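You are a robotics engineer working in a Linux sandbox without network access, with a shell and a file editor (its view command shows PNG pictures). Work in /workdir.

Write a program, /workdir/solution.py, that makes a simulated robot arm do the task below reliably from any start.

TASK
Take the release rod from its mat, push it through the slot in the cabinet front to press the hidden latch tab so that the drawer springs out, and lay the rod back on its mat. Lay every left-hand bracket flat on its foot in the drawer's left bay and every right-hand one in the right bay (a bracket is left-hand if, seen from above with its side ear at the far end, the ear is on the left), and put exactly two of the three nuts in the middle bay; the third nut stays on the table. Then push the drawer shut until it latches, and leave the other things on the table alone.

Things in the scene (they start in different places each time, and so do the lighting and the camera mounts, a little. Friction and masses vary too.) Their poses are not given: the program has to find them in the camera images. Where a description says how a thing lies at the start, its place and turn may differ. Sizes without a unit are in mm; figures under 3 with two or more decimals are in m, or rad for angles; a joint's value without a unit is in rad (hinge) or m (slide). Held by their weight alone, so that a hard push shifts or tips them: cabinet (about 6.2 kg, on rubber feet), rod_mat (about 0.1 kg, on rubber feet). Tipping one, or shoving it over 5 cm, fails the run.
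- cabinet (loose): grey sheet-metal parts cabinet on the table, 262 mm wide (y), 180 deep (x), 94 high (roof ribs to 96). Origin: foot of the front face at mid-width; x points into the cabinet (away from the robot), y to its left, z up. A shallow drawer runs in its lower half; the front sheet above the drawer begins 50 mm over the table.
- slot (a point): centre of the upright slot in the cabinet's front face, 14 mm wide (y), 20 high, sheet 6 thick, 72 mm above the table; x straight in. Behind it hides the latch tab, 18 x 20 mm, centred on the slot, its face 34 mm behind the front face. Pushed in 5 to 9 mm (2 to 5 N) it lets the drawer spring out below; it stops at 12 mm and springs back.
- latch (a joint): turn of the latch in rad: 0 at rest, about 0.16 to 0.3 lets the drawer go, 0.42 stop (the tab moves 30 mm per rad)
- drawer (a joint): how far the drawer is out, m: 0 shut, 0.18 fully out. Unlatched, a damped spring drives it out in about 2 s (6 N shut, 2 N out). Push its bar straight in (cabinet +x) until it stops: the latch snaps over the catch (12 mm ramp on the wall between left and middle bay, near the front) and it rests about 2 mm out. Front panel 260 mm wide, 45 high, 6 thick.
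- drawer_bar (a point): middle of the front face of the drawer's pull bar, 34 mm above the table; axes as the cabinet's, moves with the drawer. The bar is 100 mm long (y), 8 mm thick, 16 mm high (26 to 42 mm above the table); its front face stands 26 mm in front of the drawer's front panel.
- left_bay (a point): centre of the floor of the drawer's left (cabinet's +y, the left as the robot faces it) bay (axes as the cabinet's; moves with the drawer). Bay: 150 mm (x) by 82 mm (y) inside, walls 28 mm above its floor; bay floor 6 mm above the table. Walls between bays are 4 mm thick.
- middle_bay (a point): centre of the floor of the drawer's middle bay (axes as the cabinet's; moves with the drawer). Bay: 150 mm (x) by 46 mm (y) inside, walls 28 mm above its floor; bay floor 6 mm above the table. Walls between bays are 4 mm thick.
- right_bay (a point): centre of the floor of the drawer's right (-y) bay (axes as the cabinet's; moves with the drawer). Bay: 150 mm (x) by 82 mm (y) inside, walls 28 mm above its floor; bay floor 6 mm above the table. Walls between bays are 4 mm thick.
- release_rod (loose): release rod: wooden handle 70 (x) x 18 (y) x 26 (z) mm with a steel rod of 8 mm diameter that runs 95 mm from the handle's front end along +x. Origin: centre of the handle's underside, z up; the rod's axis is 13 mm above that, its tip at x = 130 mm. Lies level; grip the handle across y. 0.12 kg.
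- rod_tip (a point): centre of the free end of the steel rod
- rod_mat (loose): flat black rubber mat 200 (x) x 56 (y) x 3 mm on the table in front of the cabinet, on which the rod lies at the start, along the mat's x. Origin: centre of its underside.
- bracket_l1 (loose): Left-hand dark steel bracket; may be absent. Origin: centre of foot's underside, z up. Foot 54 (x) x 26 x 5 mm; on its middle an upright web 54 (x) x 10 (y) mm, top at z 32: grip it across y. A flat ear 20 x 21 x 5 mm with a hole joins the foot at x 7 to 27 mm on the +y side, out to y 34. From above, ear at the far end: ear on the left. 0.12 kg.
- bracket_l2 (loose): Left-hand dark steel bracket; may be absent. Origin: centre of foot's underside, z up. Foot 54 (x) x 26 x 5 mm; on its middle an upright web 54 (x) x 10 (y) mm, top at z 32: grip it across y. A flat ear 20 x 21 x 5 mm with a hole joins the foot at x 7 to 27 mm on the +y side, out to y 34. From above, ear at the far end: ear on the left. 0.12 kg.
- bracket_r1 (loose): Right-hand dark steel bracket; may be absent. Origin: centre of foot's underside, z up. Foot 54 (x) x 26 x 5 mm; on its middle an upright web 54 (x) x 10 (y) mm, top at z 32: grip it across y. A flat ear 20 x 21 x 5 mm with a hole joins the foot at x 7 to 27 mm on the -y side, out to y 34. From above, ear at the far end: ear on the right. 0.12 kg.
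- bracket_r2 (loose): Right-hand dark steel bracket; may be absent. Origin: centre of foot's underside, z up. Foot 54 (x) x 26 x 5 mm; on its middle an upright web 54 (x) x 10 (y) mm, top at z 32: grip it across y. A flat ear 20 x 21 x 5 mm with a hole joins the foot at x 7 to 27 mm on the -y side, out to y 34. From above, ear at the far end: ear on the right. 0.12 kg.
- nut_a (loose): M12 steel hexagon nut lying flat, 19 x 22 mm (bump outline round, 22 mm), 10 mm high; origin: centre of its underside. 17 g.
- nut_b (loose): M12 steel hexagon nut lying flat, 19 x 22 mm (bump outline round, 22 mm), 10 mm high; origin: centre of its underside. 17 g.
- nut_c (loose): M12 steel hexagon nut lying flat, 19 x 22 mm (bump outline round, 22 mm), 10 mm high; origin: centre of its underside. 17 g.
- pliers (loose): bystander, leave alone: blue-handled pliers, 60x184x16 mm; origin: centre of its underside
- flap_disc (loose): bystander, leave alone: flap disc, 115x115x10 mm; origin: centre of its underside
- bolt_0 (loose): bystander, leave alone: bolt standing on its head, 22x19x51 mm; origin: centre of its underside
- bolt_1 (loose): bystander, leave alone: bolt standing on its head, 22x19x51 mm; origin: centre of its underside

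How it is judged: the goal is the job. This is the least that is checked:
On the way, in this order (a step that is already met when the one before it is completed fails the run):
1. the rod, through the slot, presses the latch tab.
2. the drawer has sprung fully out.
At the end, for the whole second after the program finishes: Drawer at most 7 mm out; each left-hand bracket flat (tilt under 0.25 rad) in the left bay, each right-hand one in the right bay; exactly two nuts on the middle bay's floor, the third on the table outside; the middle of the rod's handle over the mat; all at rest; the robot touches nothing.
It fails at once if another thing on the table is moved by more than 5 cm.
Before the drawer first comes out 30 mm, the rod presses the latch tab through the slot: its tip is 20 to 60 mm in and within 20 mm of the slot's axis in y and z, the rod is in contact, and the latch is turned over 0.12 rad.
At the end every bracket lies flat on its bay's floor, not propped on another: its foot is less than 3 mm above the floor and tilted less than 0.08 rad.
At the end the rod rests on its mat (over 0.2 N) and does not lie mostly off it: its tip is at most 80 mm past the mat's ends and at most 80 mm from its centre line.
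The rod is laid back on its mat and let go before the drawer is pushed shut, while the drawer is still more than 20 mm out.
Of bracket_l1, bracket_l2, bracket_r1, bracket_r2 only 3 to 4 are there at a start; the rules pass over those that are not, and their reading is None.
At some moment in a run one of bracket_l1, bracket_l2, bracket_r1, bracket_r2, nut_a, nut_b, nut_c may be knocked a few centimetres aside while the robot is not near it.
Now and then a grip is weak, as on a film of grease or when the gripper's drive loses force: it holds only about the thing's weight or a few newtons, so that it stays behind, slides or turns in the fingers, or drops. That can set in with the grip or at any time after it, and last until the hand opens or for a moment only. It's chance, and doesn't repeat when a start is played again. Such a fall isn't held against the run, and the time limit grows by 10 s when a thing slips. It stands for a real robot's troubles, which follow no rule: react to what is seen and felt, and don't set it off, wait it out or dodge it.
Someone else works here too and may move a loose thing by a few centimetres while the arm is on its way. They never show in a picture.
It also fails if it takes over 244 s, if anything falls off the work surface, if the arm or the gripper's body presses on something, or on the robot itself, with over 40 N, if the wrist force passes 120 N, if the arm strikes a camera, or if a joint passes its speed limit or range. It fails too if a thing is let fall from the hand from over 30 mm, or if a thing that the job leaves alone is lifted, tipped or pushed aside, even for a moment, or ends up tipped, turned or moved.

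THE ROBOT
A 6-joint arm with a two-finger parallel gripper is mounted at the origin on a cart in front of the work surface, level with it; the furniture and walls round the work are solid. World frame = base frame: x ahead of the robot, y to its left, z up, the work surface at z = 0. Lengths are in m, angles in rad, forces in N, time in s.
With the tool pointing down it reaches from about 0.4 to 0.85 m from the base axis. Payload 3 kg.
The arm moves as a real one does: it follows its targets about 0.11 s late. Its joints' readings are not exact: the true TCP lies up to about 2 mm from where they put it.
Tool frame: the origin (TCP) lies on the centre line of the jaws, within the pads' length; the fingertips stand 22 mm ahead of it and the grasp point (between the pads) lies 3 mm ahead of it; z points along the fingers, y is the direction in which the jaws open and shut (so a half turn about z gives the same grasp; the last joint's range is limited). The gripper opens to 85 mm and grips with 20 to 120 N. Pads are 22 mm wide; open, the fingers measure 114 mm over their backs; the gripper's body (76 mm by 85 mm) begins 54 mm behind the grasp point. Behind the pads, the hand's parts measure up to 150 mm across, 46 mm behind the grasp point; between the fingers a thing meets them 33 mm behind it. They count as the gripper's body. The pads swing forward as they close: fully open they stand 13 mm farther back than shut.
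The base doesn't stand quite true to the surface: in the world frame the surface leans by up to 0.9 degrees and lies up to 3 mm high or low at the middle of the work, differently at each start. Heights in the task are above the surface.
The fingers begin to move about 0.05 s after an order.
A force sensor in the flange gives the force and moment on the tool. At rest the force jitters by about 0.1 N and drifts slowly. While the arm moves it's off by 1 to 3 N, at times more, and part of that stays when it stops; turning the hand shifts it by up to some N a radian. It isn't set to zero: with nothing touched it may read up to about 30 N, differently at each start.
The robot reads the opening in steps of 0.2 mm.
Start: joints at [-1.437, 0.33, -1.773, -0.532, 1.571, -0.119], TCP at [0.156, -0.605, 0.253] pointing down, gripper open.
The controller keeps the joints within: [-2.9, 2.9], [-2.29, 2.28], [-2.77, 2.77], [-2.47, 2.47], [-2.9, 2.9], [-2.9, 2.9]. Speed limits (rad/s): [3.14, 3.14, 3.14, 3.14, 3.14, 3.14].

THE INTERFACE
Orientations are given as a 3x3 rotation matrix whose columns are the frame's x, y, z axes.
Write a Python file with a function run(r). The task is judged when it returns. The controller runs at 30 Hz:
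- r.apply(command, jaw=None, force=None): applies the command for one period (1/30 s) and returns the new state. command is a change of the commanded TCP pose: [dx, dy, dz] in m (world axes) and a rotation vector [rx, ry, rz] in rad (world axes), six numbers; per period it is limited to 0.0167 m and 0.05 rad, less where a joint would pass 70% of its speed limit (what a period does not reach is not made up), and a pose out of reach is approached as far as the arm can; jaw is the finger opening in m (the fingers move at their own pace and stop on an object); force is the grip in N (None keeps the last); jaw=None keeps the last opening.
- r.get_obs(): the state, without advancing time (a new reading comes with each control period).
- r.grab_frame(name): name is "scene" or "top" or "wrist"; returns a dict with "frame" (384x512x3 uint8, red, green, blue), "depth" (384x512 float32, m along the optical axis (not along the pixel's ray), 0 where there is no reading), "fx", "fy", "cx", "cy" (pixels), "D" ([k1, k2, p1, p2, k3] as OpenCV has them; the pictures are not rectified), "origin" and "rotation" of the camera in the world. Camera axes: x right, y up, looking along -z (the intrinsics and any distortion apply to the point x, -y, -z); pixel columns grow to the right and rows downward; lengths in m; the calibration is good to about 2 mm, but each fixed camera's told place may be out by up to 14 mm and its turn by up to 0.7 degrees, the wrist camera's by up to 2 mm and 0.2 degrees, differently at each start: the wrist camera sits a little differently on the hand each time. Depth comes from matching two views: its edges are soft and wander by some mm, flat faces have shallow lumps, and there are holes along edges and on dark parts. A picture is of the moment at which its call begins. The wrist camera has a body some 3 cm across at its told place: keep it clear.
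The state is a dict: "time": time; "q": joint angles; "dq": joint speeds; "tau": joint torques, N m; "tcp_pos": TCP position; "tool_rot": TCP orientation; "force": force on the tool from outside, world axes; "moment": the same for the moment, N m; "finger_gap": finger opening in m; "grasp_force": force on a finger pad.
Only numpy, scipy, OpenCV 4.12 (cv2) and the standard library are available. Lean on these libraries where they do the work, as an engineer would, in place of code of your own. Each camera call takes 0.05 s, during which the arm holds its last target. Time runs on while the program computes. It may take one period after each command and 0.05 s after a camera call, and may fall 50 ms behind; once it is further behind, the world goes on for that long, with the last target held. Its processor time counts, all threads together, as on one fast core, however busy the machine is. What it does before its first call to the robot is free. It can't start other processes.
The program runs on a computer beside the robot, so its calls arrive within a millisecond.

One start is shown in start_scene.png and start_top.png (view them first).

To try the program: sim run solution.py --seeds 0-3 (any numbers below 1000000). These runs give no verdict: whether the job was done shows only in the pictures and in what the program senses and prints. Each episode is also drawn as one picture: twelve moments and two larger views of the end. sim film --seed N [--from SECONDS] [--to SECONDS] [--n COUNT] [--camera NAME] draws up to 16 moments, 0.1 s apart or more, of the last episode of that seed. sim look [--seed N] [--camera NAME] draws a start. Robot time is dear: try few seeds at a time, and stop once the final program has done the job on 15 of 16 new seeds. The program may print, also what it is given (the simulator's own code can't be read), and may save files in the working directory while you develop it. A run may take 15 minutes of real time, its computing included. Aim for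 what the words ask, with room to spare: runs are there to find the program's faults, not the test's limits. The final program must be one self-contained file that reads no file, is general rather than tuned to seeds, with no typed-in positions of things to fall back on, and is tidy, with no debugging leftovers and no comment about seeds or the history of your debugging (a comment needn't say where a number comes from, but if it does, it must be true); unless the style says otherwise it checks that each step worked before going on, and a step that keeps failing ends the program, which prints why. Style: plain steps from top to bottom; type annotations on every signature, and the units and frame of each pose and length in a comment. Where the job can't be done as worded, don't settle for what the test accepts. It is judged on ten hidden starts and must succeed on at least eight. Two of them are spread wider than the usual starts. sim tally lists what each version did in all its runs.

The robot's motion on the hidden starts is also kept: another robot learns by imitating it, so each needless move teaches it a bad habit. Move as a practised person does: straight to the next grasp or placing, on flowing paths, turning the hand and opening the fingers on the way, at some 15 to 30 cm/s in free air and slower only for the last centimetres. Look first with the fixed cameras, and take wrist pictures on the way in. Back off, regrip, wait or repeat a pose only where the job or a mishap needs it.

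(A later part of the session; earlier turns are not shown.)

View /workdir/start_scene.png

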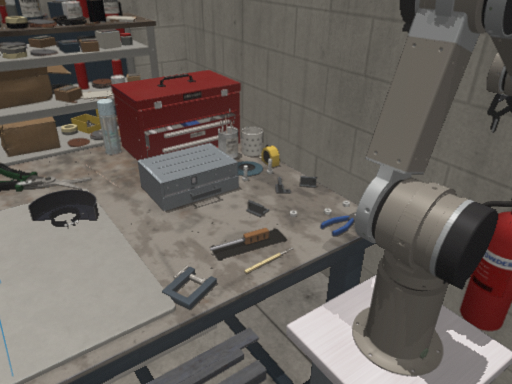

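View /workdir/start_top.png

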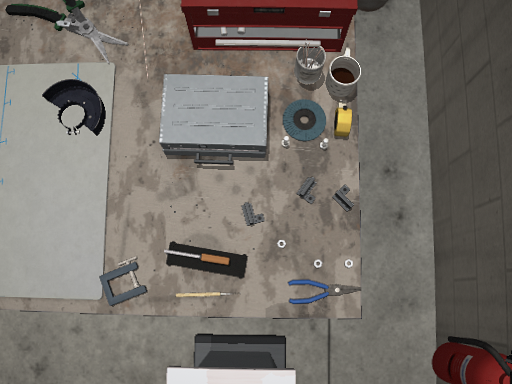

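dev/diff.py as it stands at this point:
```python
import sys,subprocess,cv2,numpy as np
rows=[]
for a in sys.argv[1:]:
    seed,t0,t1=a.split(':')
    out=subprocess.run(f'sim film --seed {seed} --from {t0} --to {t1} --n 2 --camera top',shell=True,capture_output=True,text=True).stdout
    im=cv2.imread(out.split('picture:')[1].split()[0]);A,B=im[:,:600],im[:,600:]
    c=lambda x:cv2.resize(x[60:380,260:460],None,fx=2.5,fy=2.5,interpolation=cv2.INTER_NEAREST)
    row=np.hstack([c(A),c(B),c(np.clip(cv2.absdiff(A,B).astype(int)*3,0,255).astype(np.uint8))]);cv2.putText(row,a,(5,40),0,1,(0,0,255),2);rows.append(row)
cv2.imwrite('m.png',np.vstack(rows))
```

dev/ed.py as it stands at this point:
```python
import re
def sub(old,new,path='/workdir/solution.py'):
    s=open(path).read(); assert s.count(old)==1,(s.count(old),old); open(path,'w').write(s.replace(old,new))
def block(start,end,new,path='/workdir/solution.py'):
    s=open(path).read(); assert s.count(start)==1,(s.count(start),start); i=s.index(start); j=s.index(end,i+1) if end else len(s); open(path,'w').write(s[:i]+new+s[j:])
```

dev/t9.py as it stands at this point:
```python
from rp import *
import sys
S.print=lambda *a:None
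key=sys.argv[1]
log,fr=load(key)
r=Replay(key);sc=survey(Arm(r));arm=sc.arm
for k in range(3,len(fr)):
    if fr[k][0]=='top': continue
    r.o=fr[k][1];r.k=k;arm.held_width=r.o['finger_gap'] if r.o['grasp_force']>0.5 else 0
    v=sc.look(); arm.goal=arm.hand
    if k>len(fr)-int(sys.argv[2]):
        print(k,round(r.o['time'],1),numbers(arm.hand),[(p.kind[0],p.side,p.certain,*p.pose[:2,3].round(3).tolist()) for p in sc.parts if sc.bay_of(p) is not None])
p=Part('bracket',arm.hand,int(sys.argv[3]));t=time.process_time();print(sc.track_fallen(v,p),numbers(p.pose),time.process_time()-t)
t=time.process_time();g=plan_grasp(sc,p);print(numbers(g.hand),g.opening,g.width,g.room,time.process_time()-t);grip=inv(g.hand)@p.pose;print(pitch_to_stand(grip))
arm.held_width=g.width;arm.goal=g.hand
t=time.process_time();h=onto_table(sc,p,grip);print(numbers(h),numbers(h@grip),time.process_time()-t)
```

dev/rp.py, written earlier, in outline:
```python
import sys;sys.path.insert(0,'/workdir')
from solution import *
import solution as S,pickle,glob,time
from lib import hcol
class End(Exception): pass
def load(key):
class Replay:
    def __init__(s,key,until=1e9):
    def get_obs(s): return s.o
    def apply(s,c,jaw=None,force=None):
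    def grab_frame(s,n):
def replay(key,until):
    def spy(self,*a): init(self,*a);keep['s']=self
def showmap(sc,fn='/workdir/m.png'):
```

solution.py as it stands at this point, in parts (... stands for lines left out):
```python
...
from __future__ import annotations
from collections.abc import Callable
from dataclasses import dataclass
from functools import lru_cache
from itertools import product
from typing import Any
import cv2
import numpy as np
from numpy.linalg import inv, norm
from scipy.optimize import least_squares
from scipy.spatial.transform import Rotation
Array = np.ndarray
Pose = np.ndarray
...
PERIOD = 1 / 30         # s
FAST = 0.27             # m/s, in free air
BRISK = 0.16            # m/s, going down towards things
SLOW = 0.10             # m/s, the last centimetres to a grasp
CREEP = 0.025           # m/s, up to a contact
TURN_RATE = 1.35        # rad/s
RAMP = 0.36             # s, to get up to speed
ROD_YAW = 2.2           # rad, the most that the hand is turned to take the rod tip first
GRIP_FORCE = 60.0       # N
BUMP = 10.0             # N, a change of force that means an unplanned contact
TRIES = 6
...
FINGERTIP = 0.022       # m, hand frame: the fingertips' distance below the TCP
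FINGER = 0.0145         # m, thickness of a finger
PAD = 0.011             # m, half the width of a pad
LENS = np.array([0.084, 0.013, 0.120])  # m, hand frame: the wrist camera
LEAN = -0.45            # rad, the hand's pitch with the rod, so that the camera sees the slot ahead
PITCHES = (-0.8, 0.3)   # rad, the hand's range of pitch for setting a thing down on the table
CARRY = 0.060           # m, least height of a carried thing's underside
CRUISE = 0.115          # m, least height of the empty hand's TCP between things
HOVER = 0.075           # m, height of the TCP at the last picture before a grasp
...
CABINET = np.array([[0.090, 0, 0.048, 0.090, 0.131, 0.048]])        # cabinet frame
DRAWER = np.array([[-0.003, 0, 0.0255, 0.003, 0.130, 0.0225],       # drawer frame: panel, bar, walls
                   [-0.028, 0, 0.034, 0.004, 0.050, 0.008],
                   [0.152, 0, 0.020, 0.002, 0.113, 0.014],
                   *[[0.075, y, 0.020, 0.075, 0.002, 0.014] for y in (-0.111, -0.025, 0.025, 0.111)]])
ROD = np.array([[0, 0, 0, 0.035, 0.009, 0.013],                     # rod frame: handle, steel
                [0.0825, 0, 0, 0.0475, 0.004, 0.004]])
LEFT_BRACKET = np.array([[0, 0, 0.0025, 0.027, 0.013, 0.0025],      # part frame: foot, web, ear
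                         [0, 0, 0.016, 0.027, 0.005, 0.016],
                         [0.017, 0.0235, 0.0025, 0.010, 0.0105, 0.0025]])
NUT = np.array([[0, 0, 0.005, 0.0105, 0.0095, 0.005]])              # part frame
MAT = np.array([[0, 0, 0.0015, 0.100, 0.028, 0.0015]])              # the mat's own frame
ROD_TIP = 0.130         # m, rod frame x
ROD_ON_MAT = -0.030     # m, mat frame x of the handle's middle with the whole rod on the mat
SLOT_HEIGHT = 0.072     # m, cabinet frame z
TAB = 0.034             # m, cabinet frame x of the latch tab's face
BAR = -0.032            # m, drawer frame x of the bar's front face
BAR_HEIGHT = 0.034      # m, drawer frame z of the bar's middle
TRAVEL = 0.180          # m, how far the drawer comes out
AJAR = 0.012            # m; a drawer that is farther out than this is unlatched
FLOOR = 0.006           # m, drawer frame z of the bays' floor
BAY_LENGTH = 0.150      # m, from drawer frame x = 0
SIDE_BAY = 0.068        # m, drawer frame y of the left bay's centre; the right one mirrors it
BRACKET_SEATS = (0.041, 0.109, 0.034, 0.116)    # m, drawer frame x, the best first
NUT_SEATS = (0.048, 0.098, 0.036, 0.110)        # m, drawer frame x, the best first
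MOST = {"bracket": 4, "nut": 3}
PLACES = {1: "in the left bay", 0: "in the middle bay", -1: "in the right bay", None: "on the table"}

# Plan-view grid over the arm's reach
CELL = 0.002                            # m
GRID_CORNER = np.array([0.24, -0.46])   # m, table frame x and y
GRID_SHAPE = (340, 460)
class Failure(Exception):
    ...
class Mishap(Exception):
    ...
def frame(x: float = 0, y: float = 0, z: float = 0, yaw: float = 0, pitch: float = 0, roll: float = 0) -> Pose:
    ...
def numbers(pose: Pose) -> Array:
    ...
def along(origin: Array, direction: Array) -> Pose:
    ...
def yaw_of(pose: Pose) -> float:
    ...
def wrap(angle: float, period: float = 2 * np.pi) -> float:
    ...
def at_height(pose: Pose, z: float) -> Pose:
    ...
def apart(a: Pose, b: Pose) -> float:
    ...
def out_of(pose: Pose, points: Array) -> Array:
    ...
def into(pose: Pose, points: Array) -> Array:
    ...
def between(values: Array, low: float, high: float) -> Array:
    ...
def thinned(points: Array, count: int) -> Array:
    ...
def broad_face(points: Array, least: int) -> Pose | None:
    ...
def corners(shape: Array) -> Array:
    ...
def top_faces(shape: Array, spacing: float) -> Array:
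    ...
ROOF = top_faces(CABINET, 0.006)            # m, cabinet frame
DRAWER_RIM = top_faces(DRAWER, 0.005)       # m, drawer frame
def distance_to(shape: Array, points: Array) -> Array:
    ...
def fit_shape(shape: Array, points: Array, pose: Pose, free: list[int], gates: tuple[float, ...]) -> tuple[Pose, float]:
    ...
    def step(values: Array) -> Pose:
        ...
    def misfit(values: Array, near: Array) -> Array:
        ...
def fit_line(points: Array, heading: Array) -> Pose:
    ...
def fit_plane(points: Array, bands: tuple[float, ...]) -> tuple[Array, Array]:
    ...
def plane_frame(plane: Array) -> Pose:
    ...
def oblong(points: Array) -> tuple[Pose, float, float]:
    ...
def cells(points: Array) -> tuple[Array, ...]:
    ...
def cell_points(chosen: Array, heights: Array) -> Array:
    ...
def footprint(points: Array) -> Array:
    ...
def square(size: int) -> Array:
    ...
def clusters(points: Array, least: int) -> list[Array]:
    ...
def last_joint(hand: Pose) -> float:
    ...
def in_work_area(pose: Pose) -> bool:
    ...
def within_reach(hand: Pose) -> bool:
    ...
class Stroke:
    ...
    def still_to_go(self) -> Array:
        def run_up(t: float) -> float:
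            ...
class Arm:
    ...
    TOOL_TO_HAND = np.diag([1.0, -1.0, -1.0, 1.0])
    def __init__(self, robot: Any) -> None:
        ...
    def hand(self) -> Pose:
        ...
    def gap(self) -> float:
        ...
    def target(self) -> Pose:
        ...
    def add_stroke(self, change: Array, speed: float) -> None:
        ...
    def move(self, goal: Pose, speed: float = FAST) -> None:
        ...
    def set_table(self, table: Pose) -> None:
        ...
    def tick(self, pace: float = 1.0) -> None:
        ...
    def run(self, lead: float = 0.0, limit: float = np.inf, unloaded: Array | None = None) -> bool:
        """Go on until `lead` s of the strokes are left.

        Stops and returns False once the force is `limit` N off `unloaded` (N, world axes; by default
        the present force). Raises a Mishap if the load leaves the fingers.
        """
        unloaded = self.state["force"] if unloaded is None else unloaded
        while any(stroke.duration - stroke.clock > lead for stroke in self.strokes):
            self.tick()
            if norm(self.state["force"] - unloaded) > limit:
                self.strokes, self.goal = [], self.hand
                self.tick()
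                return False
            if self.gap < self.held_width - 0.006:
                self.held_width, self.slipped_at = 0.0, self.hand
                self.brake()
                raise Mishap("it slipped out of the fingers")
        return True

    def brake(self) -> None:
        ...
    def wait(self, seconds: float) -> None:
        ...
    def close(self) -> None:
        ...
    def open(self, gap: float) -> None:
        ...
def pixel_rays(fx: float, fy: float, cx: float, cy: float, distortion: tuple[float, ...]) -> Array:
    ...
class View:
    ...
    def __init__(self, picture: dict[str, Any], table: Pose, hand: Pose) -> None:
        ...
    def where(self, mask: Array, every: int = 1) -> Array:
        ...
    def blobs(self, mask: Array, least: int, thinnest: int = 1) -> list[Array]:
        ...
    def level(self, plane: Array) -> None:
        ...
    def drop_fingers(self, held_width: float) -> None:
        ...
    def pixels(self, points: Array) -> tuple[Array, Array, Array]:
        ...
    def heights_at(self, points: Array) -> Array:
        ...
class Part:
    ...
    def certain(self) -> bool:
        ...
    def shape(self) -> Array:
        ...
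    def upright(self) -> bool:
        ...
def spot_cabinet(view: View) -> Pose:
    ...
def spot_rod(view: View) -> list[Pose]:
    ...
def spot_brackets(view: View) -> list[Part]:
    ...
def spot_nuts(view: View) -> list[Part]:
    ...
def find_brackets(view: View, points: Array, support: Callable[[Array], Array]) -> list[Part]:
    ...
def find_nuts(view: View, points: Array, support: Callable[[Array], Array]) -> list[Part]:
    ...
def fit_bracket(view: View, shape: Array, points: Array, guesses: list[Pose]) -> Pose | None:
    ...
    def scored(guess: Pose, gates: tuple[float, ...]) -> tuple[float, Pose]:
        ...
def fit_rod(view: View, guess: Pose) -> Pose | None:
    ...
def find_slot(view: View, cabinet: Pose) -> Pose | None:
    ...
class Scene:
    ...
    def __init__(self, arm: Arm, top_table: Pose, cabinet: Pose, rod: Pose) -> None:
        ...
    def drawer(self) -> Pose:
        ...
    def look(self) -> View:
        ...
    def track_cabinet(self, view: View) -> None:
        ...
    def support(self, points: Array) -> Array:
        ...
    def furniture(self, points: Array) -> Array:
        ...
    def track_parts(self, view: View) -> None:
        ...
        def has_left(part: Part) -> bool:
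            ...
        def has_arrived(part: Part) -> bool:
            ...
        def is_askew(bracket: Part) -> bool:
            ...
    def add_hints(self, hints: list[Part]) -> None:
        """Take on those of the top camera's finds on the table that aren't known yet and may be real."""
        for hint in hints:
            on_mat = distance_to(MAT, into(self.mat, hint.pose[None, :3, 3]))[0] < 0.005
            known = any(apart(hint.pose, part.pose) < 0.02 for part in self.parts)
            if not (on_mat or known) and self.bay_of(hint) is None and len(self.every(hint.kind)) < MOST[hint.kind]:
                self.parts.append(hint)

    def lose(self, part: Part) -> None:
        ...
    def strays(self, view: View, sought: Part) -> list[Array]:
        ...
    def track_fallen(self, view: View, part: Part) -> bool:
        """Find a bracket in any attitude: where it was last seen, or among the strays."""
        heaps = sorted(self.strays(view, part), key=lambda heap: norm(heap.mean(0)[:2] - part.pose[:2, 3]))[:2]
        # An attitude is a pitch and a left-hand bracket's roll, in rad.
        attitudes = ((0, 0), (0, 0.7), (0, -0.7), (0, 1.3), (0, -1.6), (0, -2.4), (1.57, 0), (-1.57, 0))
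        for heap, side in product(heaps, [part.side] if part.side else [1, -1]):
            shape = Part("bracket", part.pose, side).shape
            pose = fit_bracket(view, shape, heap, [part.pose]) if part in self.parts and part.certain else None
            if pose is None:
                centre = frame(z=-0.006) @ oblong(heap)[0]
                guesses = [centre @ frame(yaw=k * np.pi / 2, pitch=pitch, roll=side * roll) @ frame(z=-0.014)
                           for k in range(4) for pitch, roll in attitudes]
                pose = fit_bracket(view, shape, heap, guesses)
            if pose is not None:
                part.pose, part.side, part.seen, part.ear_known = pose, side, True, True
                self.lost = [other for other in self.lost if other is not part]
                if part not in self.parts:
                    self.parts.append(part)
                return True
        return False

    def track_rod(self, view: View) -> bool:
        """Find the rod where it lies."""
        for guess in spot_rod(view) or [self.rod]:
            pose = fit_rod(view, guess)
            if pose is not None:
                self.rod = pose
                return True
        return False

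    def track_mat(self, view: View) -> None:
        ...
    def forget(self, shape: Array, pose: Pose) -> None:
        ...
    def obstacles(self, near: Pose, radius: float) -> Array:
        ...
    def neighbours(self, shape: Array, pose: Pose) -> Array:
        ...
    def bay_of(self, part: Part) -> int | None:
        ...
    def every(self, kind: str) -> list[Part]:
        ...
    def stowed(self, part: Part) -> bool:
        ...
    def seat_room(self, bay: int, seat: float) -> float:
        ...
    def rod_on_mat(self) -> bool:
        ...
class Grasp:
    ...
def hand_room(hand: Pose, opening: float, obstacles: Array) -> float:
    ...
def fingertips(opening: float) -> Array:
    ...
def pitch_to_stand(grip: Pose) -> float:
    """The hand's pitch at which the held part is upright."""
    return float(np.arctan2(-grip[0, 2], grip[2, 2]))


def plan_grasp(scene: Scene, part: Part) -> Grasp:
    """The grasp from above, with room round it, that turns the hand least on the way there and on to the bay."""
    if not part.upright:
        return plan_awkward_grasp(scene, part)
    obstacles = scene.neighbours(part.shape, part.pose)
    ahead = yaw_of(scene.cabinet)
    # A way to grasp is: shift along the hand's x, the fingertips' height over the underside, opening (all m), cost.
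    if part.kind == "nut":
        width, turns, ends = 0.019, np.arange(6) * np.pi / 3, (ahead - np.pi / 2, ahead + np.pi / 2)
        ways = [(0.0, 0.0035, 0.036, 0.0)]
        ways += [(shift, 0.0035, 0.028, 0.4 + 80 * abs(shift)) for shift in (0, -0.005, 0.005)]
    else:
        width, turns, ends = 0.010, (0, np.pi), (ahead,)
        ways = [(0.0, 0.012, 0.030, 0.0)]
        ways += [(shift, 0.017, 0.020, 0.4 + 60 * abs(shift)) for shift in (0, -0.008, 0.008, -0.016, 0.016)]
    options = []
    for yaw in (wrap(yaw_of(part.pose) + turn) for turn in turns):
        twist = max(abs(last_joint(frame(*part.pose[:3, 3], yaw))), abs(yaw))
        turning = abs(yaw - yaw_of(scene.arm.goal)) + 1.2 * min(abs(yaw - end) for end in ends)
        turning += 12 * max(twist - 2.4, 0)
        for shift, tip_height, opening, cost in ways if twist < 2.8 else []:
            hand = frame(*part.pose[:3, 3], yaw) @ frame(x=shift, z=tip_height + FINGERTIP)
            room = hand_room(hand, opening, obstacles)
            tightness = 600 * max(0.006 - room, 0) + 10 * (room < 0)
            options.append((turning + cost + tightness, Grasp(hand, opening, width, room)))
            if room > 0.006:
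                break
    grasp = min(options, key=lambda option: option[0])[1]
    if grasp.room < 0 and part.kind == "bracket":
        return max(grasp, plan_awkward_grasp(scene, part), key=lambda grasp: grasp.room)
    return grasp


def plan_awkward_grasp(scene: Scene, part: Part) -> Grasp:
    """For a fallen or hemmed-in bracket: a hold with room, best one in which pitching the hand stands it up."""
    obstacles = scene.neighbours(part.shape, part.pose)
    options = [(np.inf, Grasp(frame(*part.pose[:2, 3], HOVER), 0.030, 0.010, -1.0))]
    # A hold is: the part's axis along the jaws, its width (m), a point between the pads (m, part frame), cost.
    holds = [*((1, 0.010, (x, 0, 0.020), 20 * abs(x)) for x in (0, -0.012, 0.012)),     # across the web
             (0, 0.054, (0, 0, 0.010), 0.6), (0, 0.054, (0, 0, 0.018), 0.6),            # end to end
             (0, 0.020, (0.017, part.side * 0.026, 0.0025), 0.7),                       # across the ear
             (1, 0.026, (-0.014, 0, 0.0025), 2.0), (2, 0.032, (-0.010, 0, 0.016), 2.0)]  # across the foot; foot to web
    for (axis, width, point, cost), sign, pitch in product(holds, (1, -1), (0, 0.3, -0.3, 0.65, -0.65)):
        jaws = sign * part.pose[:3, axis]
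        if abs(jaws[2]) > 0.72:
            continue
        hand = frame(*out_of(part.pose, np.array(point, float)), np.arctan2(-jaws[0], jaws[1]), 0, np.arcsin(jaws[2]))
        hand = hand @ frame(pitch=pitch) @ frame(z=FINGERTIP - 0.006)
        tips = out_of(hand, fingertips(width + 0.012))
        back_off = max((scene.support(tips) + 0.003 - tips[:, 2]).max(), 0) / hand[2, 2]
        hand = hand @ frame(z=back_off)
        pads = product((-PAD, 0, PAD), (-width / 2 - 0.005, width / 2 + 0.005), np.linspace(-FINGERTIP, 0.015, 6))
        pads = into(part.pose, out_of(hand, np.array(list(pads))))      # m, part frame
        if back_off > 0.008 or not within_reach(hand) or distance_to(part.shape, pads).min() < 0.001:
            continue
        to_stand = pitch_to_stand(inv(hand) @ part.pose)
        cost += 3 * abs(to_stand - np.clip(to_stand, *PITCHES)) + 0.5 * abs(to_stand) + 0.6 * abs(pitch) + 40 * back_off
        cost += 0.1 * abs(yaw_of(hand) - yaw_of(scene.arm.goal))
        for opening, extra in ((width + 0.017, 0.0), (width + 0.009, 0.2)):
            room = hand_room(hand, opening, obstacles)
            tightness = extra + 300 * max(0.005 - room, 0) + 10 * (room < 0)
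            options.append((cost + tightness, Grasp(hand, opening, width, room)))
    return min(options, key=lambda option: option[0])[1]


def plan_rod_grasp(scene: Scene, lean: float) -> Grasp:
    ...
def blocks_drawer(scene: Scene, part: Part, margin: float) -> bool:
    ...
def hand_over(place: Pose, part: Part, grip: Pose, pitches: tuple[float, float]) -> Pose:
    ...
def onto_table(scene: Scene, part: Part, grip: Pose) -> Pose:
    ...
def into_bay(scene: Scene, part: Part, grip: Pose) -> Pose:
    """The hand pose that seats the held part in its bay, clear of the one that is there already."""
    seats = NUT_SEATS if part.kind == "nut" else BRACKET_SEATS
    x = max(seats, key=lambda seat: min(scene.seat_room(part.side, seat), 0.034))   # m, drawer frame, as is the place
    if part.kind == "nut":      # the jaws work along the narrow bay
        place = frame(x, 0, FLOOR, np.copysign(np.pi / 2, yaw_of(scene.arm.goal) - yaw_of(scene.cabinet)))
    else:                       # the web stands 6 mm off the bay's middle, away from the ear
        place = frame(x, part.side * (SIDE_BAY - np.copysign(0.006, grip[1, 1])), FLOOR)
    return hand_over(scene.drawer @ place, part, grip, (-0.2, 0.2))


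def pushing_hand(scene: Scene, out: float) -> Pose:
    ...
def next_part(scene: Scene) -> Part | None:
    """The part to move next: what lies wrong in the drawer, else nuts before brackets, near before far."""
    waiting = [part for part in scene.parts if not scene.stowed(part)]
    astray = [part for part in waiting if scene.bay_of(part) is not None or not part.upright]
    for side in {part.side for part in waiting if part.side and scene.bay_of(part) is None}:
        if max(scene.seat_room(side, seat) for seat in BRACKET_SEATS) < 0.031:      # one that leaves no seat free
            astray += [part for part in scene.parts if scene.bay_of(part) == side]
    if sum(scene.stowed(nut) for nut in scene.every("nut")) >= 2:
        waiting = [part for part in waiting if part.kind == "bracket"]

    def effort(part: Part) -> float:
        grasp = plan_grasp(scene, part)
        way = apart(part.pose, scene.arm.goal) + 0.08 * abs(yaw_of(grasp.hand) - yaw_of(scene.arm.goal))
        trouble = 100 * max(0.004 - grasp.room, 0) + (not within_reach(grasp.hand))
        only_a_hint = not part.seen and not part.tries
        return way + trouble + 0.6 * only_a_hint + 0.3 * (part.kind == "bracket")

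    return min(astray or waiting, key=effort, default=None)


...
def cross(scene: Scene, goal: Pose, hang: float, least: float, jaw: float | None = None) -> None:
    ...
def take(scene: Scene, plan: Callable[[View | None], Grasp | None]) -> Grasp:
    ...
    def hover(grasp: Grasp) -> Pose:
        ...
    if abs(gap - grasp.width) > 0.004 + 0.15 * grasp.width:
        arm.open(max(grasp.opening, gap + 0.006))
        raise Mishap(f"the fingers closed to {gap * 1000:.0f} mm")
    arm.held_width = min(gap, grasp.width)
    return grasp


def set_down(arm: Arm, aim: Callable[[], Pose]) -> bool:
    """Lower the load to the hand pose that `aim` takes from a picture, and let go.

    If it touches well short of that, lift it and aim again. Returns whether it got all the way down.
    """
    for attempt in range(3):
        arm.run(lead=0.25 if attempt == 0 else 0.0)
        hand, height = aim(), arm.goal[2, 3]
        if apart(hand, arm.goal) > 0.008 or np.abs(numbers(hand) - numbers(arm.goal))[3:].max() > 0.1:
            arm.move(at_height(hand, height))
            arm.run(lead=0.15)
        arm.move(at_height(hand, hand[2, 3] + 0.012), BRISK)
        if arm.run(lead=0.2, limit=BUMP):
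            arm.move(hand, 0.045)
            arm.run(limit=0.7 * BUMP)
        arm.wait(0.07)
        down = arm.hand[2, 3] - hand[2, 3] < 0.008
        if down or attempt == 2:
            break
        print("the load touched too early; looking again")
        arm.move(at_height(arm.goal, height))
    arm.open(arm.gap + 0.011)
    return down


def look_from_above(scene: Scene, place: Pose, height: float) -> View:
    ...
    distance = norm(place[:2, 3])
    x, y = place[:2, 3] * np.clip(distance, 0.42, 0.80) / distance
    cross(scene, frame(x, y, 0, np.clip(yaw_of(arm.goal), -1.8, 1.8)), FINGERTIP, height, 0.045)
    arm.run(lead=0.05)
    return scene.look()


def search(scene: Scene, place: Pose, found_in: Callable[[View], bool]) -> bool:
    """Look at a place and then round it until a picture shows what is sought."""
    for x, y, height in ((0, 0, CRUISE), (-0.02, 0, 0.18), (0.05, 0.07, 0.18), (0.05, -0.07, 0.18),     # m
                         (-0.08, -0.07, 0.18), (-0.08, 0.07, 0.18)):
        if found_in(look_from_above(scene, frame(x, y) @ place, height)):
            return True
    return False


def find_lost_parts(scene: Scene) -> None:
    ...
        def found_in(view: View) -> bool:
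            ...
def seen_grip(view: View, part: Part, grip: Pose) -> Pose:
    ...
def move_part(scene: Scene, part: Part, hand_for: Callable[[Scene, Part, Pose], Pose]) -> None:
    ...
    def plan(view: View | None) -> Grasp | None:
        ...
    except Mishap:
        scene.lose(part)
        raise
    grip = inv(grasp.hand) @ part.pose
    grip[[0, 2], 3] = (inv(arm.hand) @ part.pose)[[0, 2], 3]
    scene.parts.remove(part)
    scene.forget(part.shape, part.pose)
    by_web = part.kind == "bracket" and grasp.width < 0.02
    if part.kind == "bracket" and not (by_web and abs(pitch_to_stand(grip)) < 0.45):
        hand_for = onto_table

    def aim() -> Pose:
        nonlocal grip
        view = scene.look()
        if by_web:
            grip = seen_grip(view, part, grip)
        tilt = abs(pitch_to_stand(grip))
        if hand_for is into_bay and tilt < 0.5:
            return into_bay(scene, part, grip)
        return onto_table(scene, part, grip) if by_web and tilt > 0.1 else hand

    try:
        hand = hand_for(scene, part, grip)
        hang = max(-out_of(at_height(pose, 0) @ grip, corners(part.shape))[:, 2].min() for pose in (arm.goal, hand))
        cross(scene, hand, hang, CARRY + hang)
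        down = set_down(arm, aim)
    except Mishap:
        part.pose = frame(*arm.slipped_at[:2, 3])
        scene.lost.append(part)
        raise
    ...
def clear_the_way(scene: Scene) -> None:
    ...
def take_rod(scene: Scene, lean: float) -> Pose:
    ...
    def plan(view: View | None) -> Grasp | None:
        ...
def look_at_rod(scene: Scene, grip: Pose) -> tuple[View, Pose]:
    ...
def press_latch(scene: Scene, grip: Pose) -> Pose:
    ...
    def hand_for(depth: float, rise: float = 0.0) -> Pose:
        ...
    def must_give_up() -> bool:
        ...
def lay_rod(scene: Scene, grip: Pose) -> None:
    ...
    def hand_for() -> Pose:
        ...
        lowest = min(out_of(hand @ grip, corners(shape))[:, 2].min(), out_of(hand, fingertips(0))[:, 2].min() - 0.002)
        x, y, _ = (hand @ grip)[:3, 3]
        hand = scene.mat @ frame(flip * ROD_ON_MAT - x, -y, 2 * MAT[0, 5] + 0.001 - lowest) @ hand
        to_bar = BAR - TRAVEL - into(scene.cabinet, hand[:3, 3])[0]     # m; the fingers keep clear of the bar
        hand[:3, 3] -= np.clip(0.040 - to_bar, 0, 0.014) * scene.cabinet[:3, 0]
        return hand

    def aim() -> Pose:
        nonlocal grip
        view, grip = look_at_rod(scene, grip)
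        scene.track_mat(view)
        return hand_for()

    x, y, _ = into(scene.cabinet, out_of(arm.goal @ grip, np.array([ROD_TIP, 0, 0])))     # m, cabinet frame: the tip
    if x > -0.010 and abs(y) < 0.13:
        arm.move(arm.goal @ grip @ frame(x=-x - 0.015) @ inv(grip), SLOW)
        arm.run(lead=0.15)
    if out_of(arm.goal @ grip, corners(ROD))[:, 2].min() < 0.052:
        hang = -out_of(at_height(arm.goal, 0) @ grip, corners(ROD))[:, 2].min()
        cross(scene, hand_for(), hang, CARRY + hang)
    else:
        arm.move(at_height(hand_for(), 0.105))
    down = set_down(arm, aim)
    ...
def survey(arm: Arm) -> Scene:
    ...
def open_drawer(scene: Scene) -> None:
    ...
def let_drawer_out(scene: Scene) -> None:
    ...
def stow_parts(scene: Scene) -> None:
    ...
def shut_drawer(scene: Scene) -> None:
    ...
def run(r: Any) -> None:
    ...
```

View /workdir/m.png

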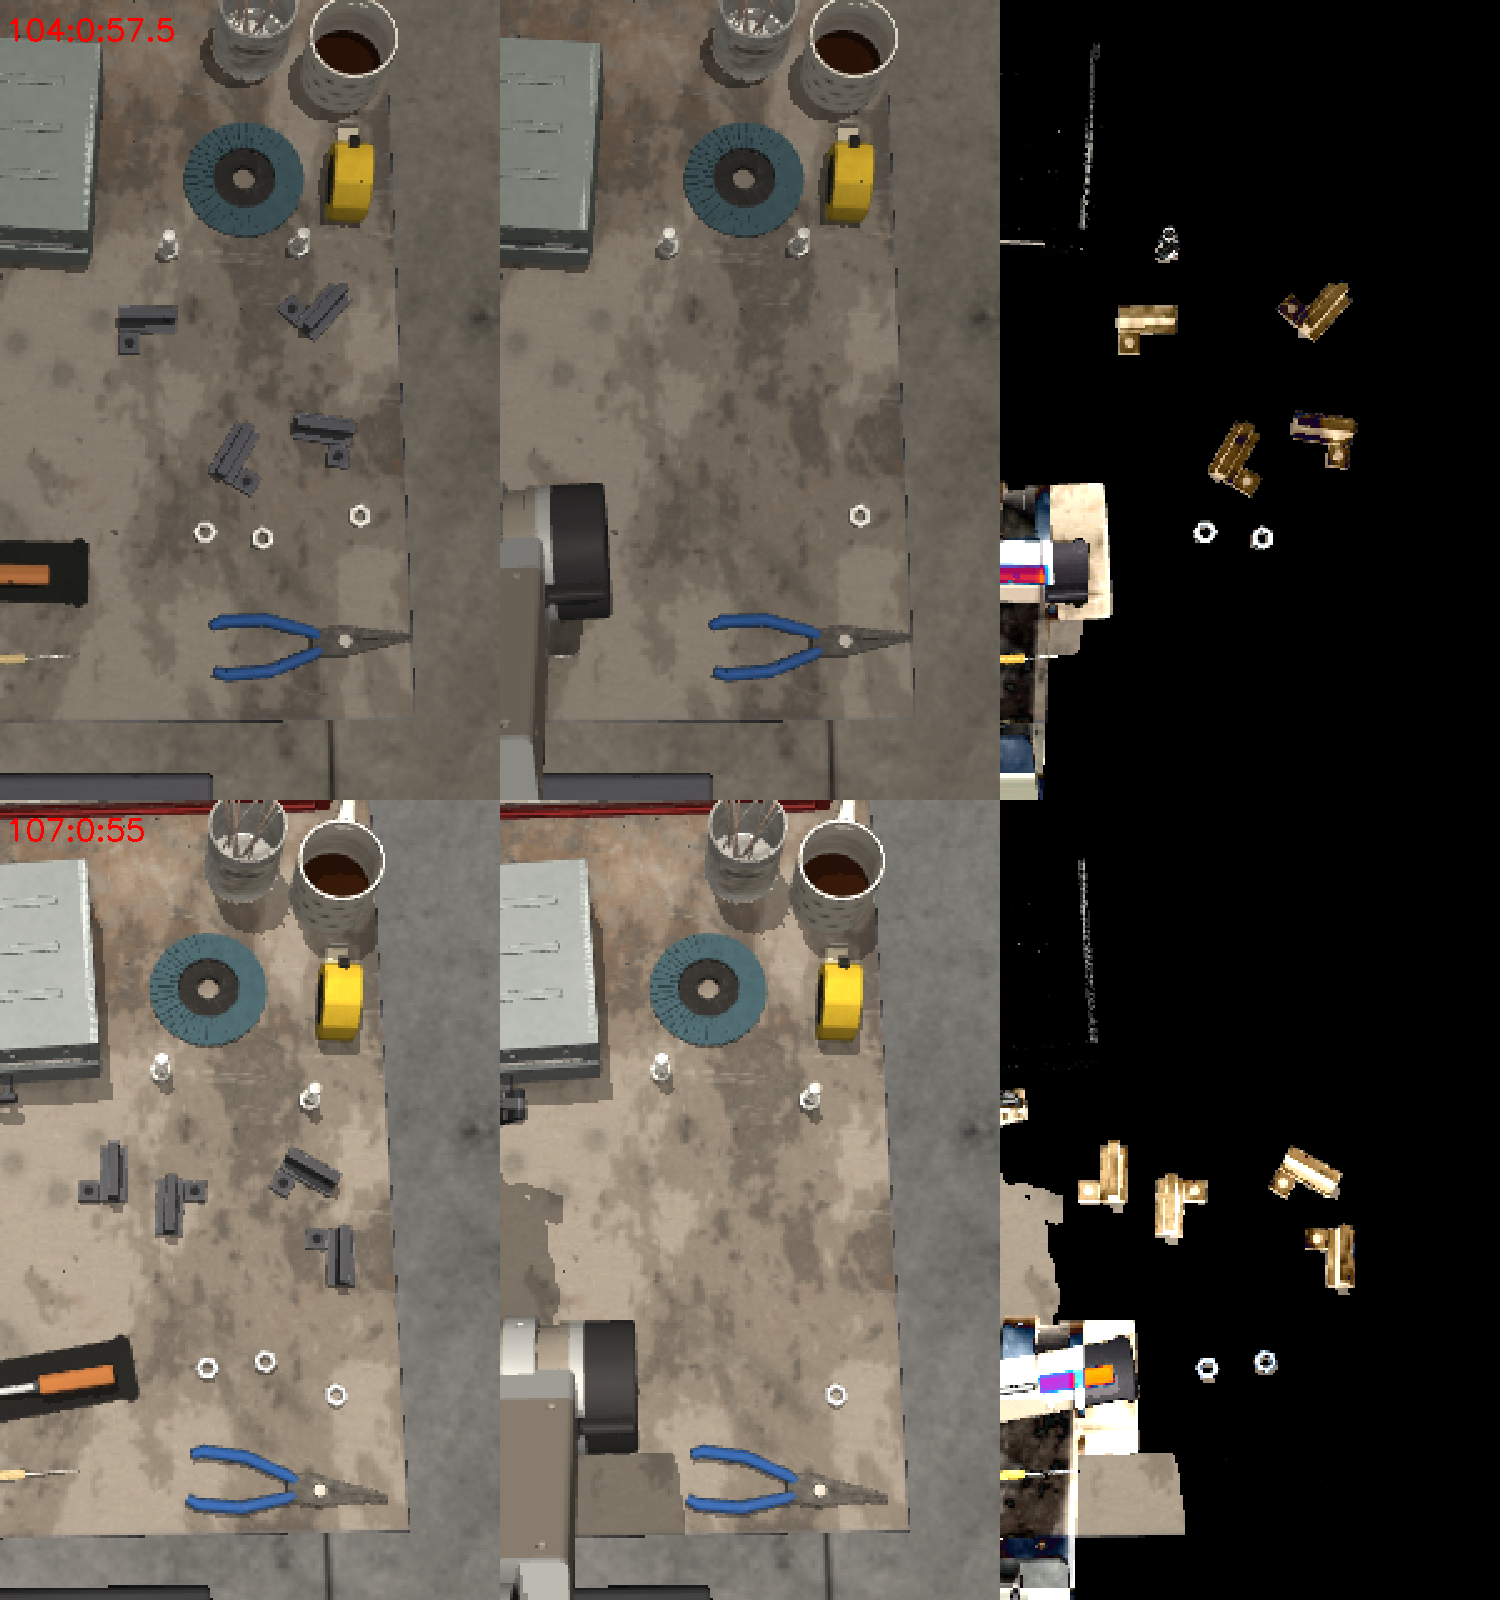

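```bash
cd /workdir && python3 dev/diff.py 104:0:26.0 104:0:27.0; cp m.png m2.png; sim film --seed 104 --from 25.8 --to 31 --n 12 --camera wrist; cp pics/$(ls -t pics | head -1) m3.png
```

View /workdir/m2.png

View /workdir/m3.png

```text
picture: /workdir/pics/part_14_104.png
```

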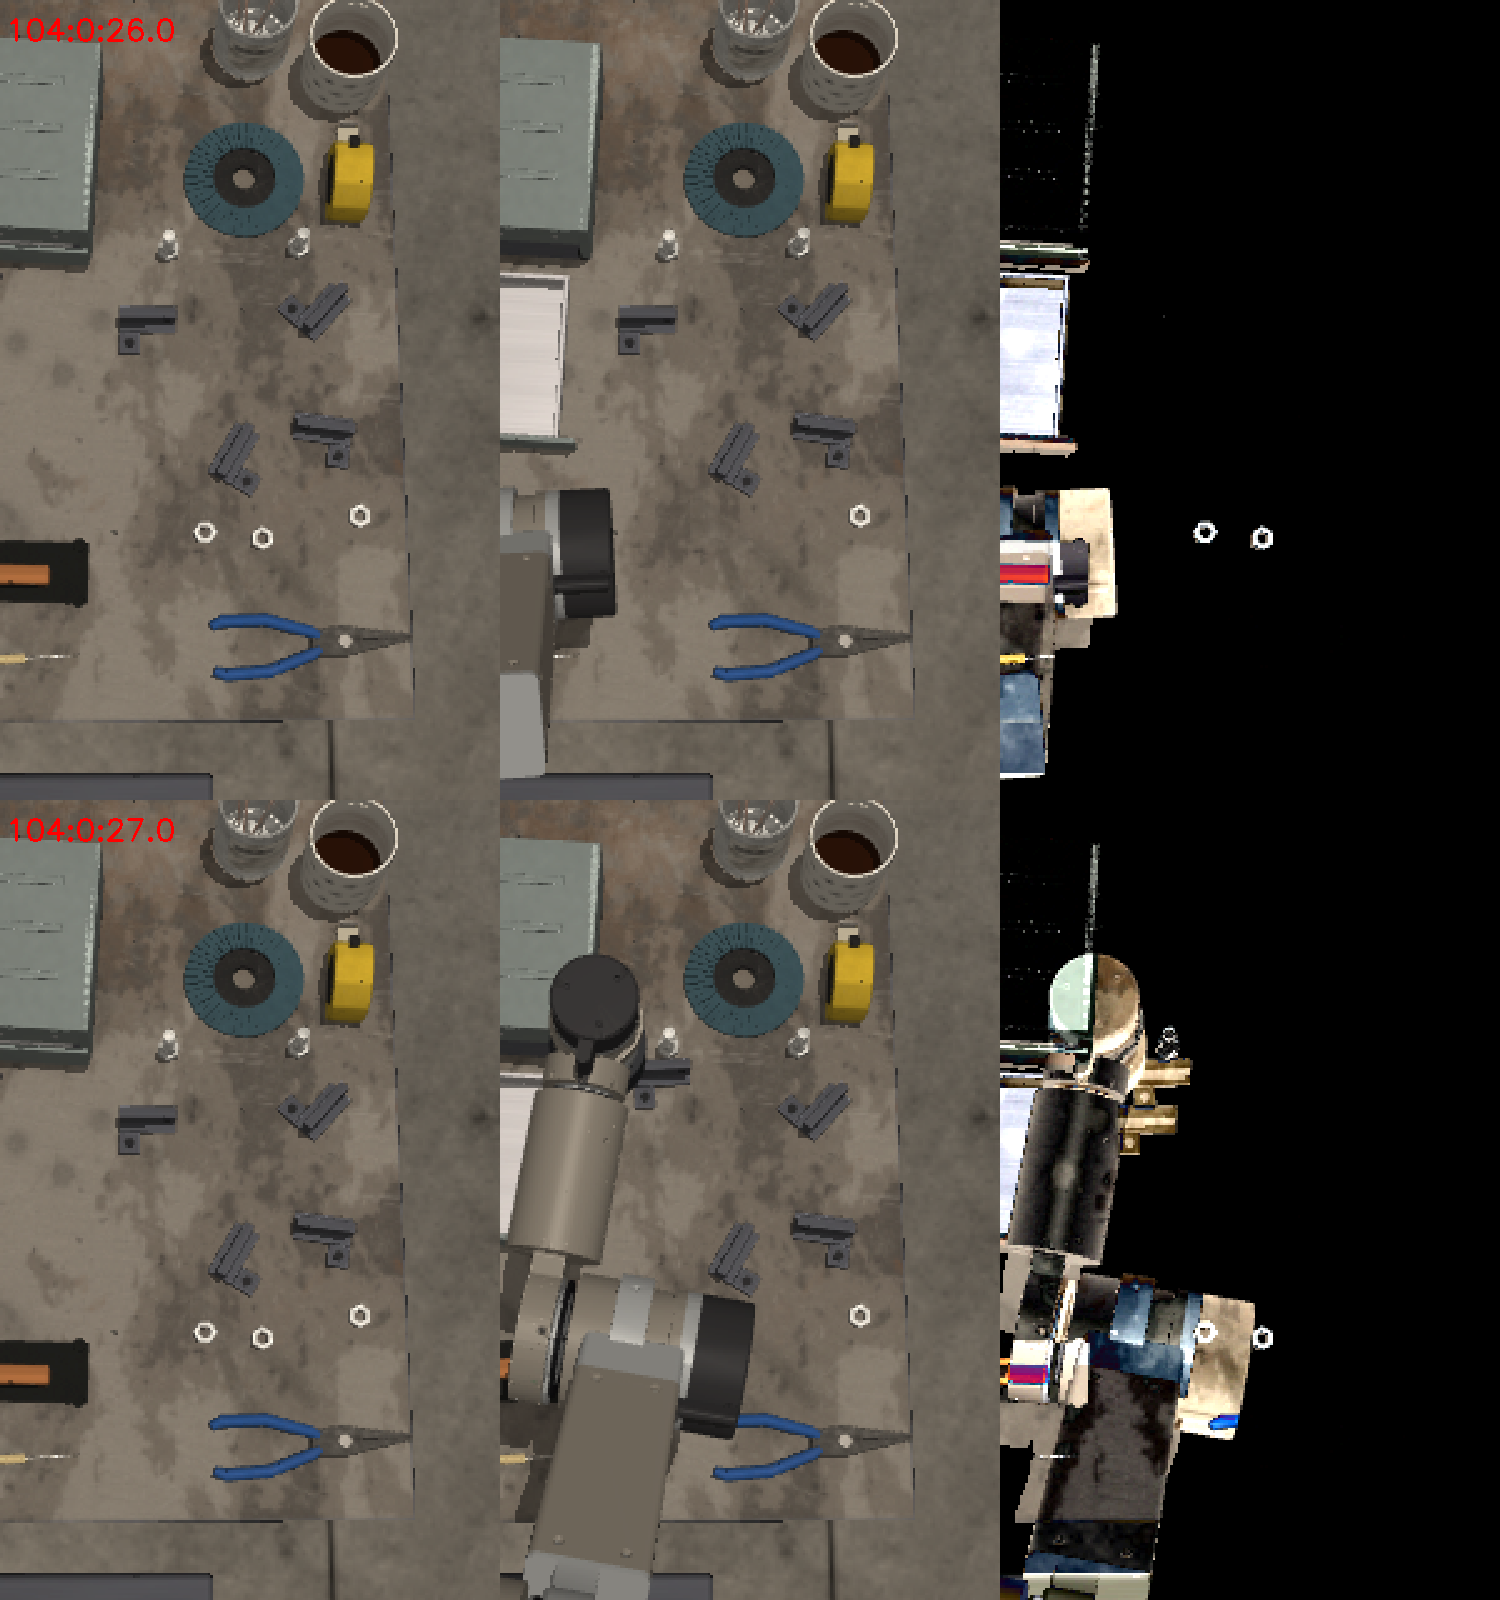

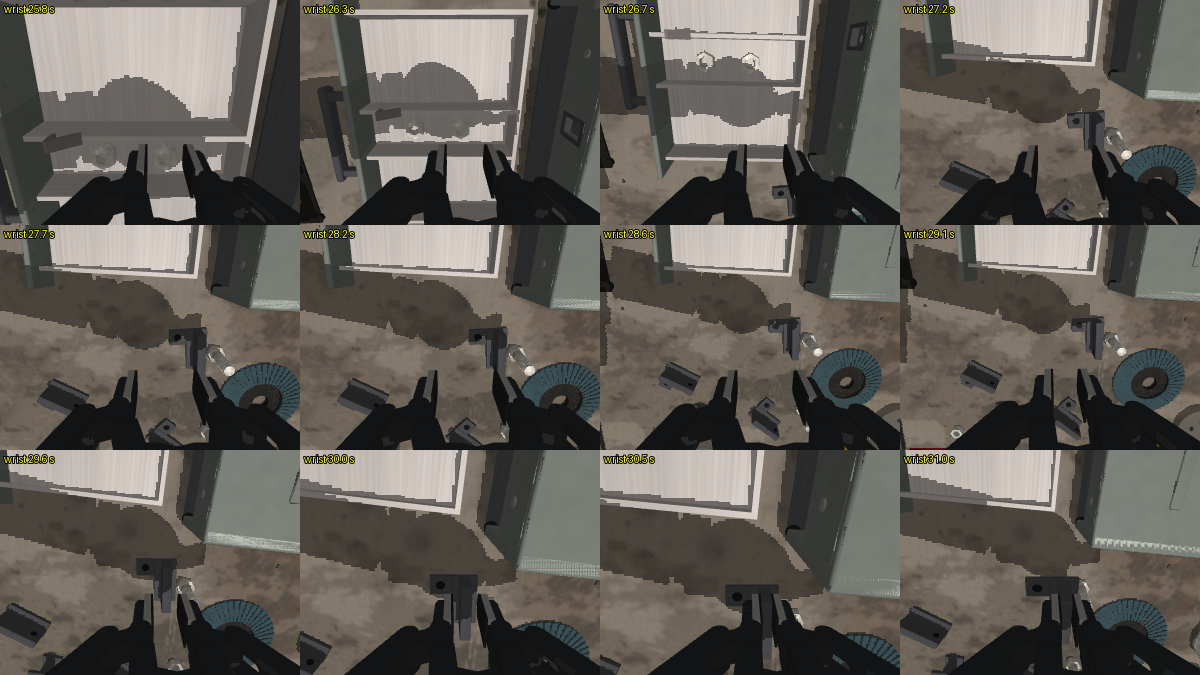

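```bash
cd /workdir/dev && cat > e16.py <<'E'
from ed import *
block('def set_down','def search','''def set_down(scene: Scene, aim: Callable[[int], Pose]) -> bool:
    """Lower the load to the hand pose that `aim` takes from a picture, and let go.

    If it touches well short of that, draw back until the load no longer hides the place, and aim
    again; `aim` is told how often that has happened. Returns whether it got all the way down.
    """
    arm = scene.arm
    for attempt in range(3):
        arm.run(lead=0.25 if attempt == 0 else 0.0)
        hand = aim(attempt)
        if apart(hand, arm.goal) > 0.008 or np.abs(numbers(hand) - numbers(arm.goal))[3:].max() > 0.1:  # m, rad
            cross(scene, hand, hand[2, 3], arm.goal[2, 3])
            arm.run(lead=0.15)
        above = at_height(hand, arm.goal[2, 3])
        arm.move(at_height(hand, hand[2, 3] + 0.012), BRISK)
        if arm.run(lead=0.2, limit=BUMP):
            arm.move(hand, 0.045)
            arm.run(limit=0.7 * BUMP)
        arm.wait(0.07)
        down = arm.hand[2, 3] - hand[2, 3] < 0.008      # m
        if down or attempt == 2:
            break
        print("the load touched too early; looking again")
        arm.move(above)
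        arm.run(lead=0.15)
        arm.move(at_height(above @ frame(x=-0.055), above[2, 3] + 0.01))
    arm.open(arm.gap + 0.011)
    return down


def look_from_above(scene: Scene, place: Pose, height: float) -> View:
    """After a mishap: see a place from a TCP height (m), ahead of the open fingers."""
    arm = scene.arm
    hand = frame(*place[:2, 3], 0, np.clip(yaw_of(arm.goal), -1.8, 1.8)) @ frame(x=-0.025)
    distance = norm(hand[:2, 3])
    hand[:2, 3] *= np.clip(distance, 0.42, 0.80) / distance     # m, within easy reach
    cross(scene, hand, FINGERTIP, height, 0.045)
    arm.run(lead=0.05)
    return scene.look()


''')
sub("(0, 0, CRUISE), (-0.02, 0, 0.18)","(0, 0, CRUISE), (0, 0, 0.18)")
sub('''    def aim() -> Pose:
        nonlocal grip
        view = scene.look()
        if by_web:
            grip = seen_grip(view, part, grip)
        tilt = abs(pitch_to_stand(grip))
        if hand_for is into_bay and tilt < 0.5:
            return into_bay(scene, part, grip)
        return onto_table(scene, part, grip) if by_web and tilt > 0.1 else hand
''','''    def aim(early_touches: int) -> Pose:
        nonlocal grip
        view = scene.look()
        if by_web:
            grip = seen_grip(view, part, grip)
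        tilt = abs(pitch_to_stand(grip))
        if hand_for is into_bay and tilt < 0.5 and early_touches < 2:
            return into_bay(scene, part, grip)
        if early_touches and hand_for is onto_table or early_touches == 2:
            scene.heights[cv2.dilate(footprint(hand[None, :3, 3]), square(25)) > 0] = np.nan    # something is there
        return onto_table(scene, part, grip) if early_touches or by_web and tilt > 0.1 else hand
''')
sub('''        cross(scene, hand, hang, CARRY + hang)
        down = set_down(arm, aim)
''','''        cross(scene, hand, hang, CARRY + hang)
        if hand_for is into_bay and any(scene.bay_of(other) == part.side for other in scene.parts):
            arm.run(lead=0.45)
            scene.look()    # before the load hides the bay: what is in it may have been knocked along
        down = set_down(scene, aim)
''')
sub('''    def aim() -> Pose:
        nonlocal grip
        view, grip''','''    def aim(_: int) -> Pose:
        nonlocal grip
        view, grip''')
sub("    down = set_down(arm, aim)\n","    down = set_down(scene, aim)\n")
sub('''    """The hand pose that seats the held part in its bay, clear of the one that is there already."""
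''','''    """The hand pose that seats the held part in its bay; if the one in it leaves no room, on the table for now."""
''')
sub('''    if part.kind == "nut":      # the jaws''','''    if scene.seat_room(part.side, x) < SEAT_ROOM[part.kind]:
        return onto_table(scene, part, grip)
    if part.kind == "nut":      # the jaws''')
sub('''MOST = {''','''SEAT_ROOM = {"bracket": 0.030, "nut": 0.024}    # m along the bay, needed on each side of a seat
MOST = {''')
sub("for seat in BRACKET_SEATS) < 0.031:      # one that leaves no seat free",'''for seat in BRACKET_SEATS) < SEAT_ROOM["bracket"] + 0.002:''')
sub('''            astray += [part for part in scene.parts if scene.bay_of(part) == side]
''','''            astray += [part for part in scene.parts if scene.bay_of(part) == side]      # it leaves no seat free
''')
sub("NUT_SEATS = (0.048, 0.098, 0.036, 0.110) ","NUT_SEATS = (0.048, 0.098, 0.032, 0.116) ")
# hints on the drawer
sub('''            known = any(apart''','''            on_drawer = distance_to(DRAWER, into(self.drawer, at_height(hint.pose, 0.030)[None, :3, 3]))[0] < 0.015
            known = any(apart''')
sub('''            if not (on_mat or known) and self.bay_of(hint) is None and len(self.every(hint.kind)) < MOST[hint.kind]:
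''','''            complete = len(self.every(hint.kind)) >= MOST[hint.kind]
            if not (on_mat or on_drawer or known or complete) and self.bay_of(hint) is None:
''')
# upright guesses first
block('''        for heap, side in product(heaps''','''            if pose is not None:
                part.pose, part.side''','''        for heap, side in product(heaps, [part.side] if part.side else [1, -1]):
            shape = Part("bracket", part.pose, side).shape
            pose = fit_bracket(view, shape, heap, [part.pose]) if part in self.parts and part.certain else None
            if pose is None:
                centre = frame(z=-0.006) @ oblong(heap)[0]
                guesses = [centre @ frame(yaw=k * np.pi / 2, pitch=pitch, roll=side * roll) @ frame(z=-0.014)
                           for k in range(4) for pitch, roll in attitudes]
                pose = fit_bracket(view, shape, heap, guesses)
''')
# the ear's plate as a last hold
sub('''             (1, 0.026, (-0.014, 0, 0.0025), 2.0), (2, 0.032, (-0.010, 0, 0.016), 2.0)]  # across the foot; foot to web
''','''             (1, 0.026, (-0.014, 0, 0.0025), 2.0),                                      # across the foot
             (2, 0.005, (0.017, part.side * 0.026, 0.0025), 4.5),                       # on the ear's faces
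             (2, 0.032, (-0.010, 0, 0.016), 5.0)]                                       # from foot to web
''')
sub("holds = [*((1, 0.010, (x, 0, 0.020), 20 * abs(x)) for x in (0, -0.012, 0.012)),     #","holds = [*((1, WEB, (x, 0, 0.020), 20 * abs(x)) for x in (0, -0.012, 0.012)),       #")
sub("Grasp(frame(*part.pose[:2, 3], HOVER), 0.030, 0.010, -1.0)","Grasp(frame(*part.pose[:2, 3], HOVER), 0.030, WEB, -1.0)")
sub("width, turns, ends = 0.010, (0","width, turns, ends = WEB, (0")
sub('''by_web = part.kind == "bracket" and grasp.width < 0.02''','''by_web = grasp.width == WEB''')
sub('''ROD_TIP = ''','''WEB = 0.010             # m, thickness of a bracket's web
ROD_TIP = ''')
sub("300 * max(0.005 - room, 0) + 10 * (room < 0)","300 * max(0.005 - room, 0) + 100 * (room < 0)")
sub("600 * max(0.006 - room, 0) + 10 * (room < 0)","600 * max(0.006 - room, 0) + 100 * (room < 0)")
sub('''    """The hand's pitch at which the held part is upright."""
    return float(np.arctan2(-grip[0, 2], grip[2, 2]))
''','''    """The hand's pitch at which the held part is most nearly upright; 0 if pitching makes no odds."""
    return float(np.arctan2(-grip[0, 2], grip[2, 2])) if abs(grip[1, 2]) < 0.9 else 0.0
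''')
sub("if self.gap < self.held_width - 0.006:","if self.gap < self.held_width - min(0.006, 0.7 * self.held_width):      # m")
E
python3 e16.py; awk 'length>120 {print NR": "$0}' ../solution.py; python3 t9.py 57139 1 1 | tail -4; python3 - <<'E'
from rp import *
S.print=lambda *a:None
key='57139';log,fr=load(key)
r=Replay(key);sc=survey(Arm(r));arm=sc.arm
for k in range(3,len(fr)):
    if fr[k][1]['time']>46.6: break
    r.o=fr[k][1];r.k=k;arm.held_width=r.o['finger_gap'] if r.o['grasp_force']>0.5 else 0
    v=sc.look(); arm.goal=arm.hand
p=Part('bracket',frame(0.6618,0.1116,0.0194,0.0002,-0.0039,1.8029),1)
g=plan_grasp(sc,p);print(numbers(g.hand),g.opening,g.width,g.room);grip=inv(g.hand)@p.pose
arm.held_width=g.width;arm.goal=g.hand;h=onto_table(sc,p,grip);print(numbers(h),numbers(h@grip))
E
```

```text
True [ 0.6625  0.1114  0.0194 -0.0116  0.003   1.7904] 0.5212777380000002
[ 0.6747  0.0998  0.0591 -0.0795 -0.2926  0.2295] 0.022000000000000002 0.005 0.003546264176248492 0.0500480759999995
0.0
[ 0.6495  0.2386  0.0567 -0.0795  0.      0.    ] [ 0.6258  0.243   0.021  -0.0795  0.3031  1.5708] 0.02507607500000031
[ 0.6787  0.0995  0.0598  0.0011 -0.      0.2321] 0.013999999999999999 0.005 0.004192586198845338
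[0.6479 0.2425 0.0557 0.0011 0.     0.    ] [ 0.631   0.245   0.0136  0.0011 -0.004   1.5708]
```

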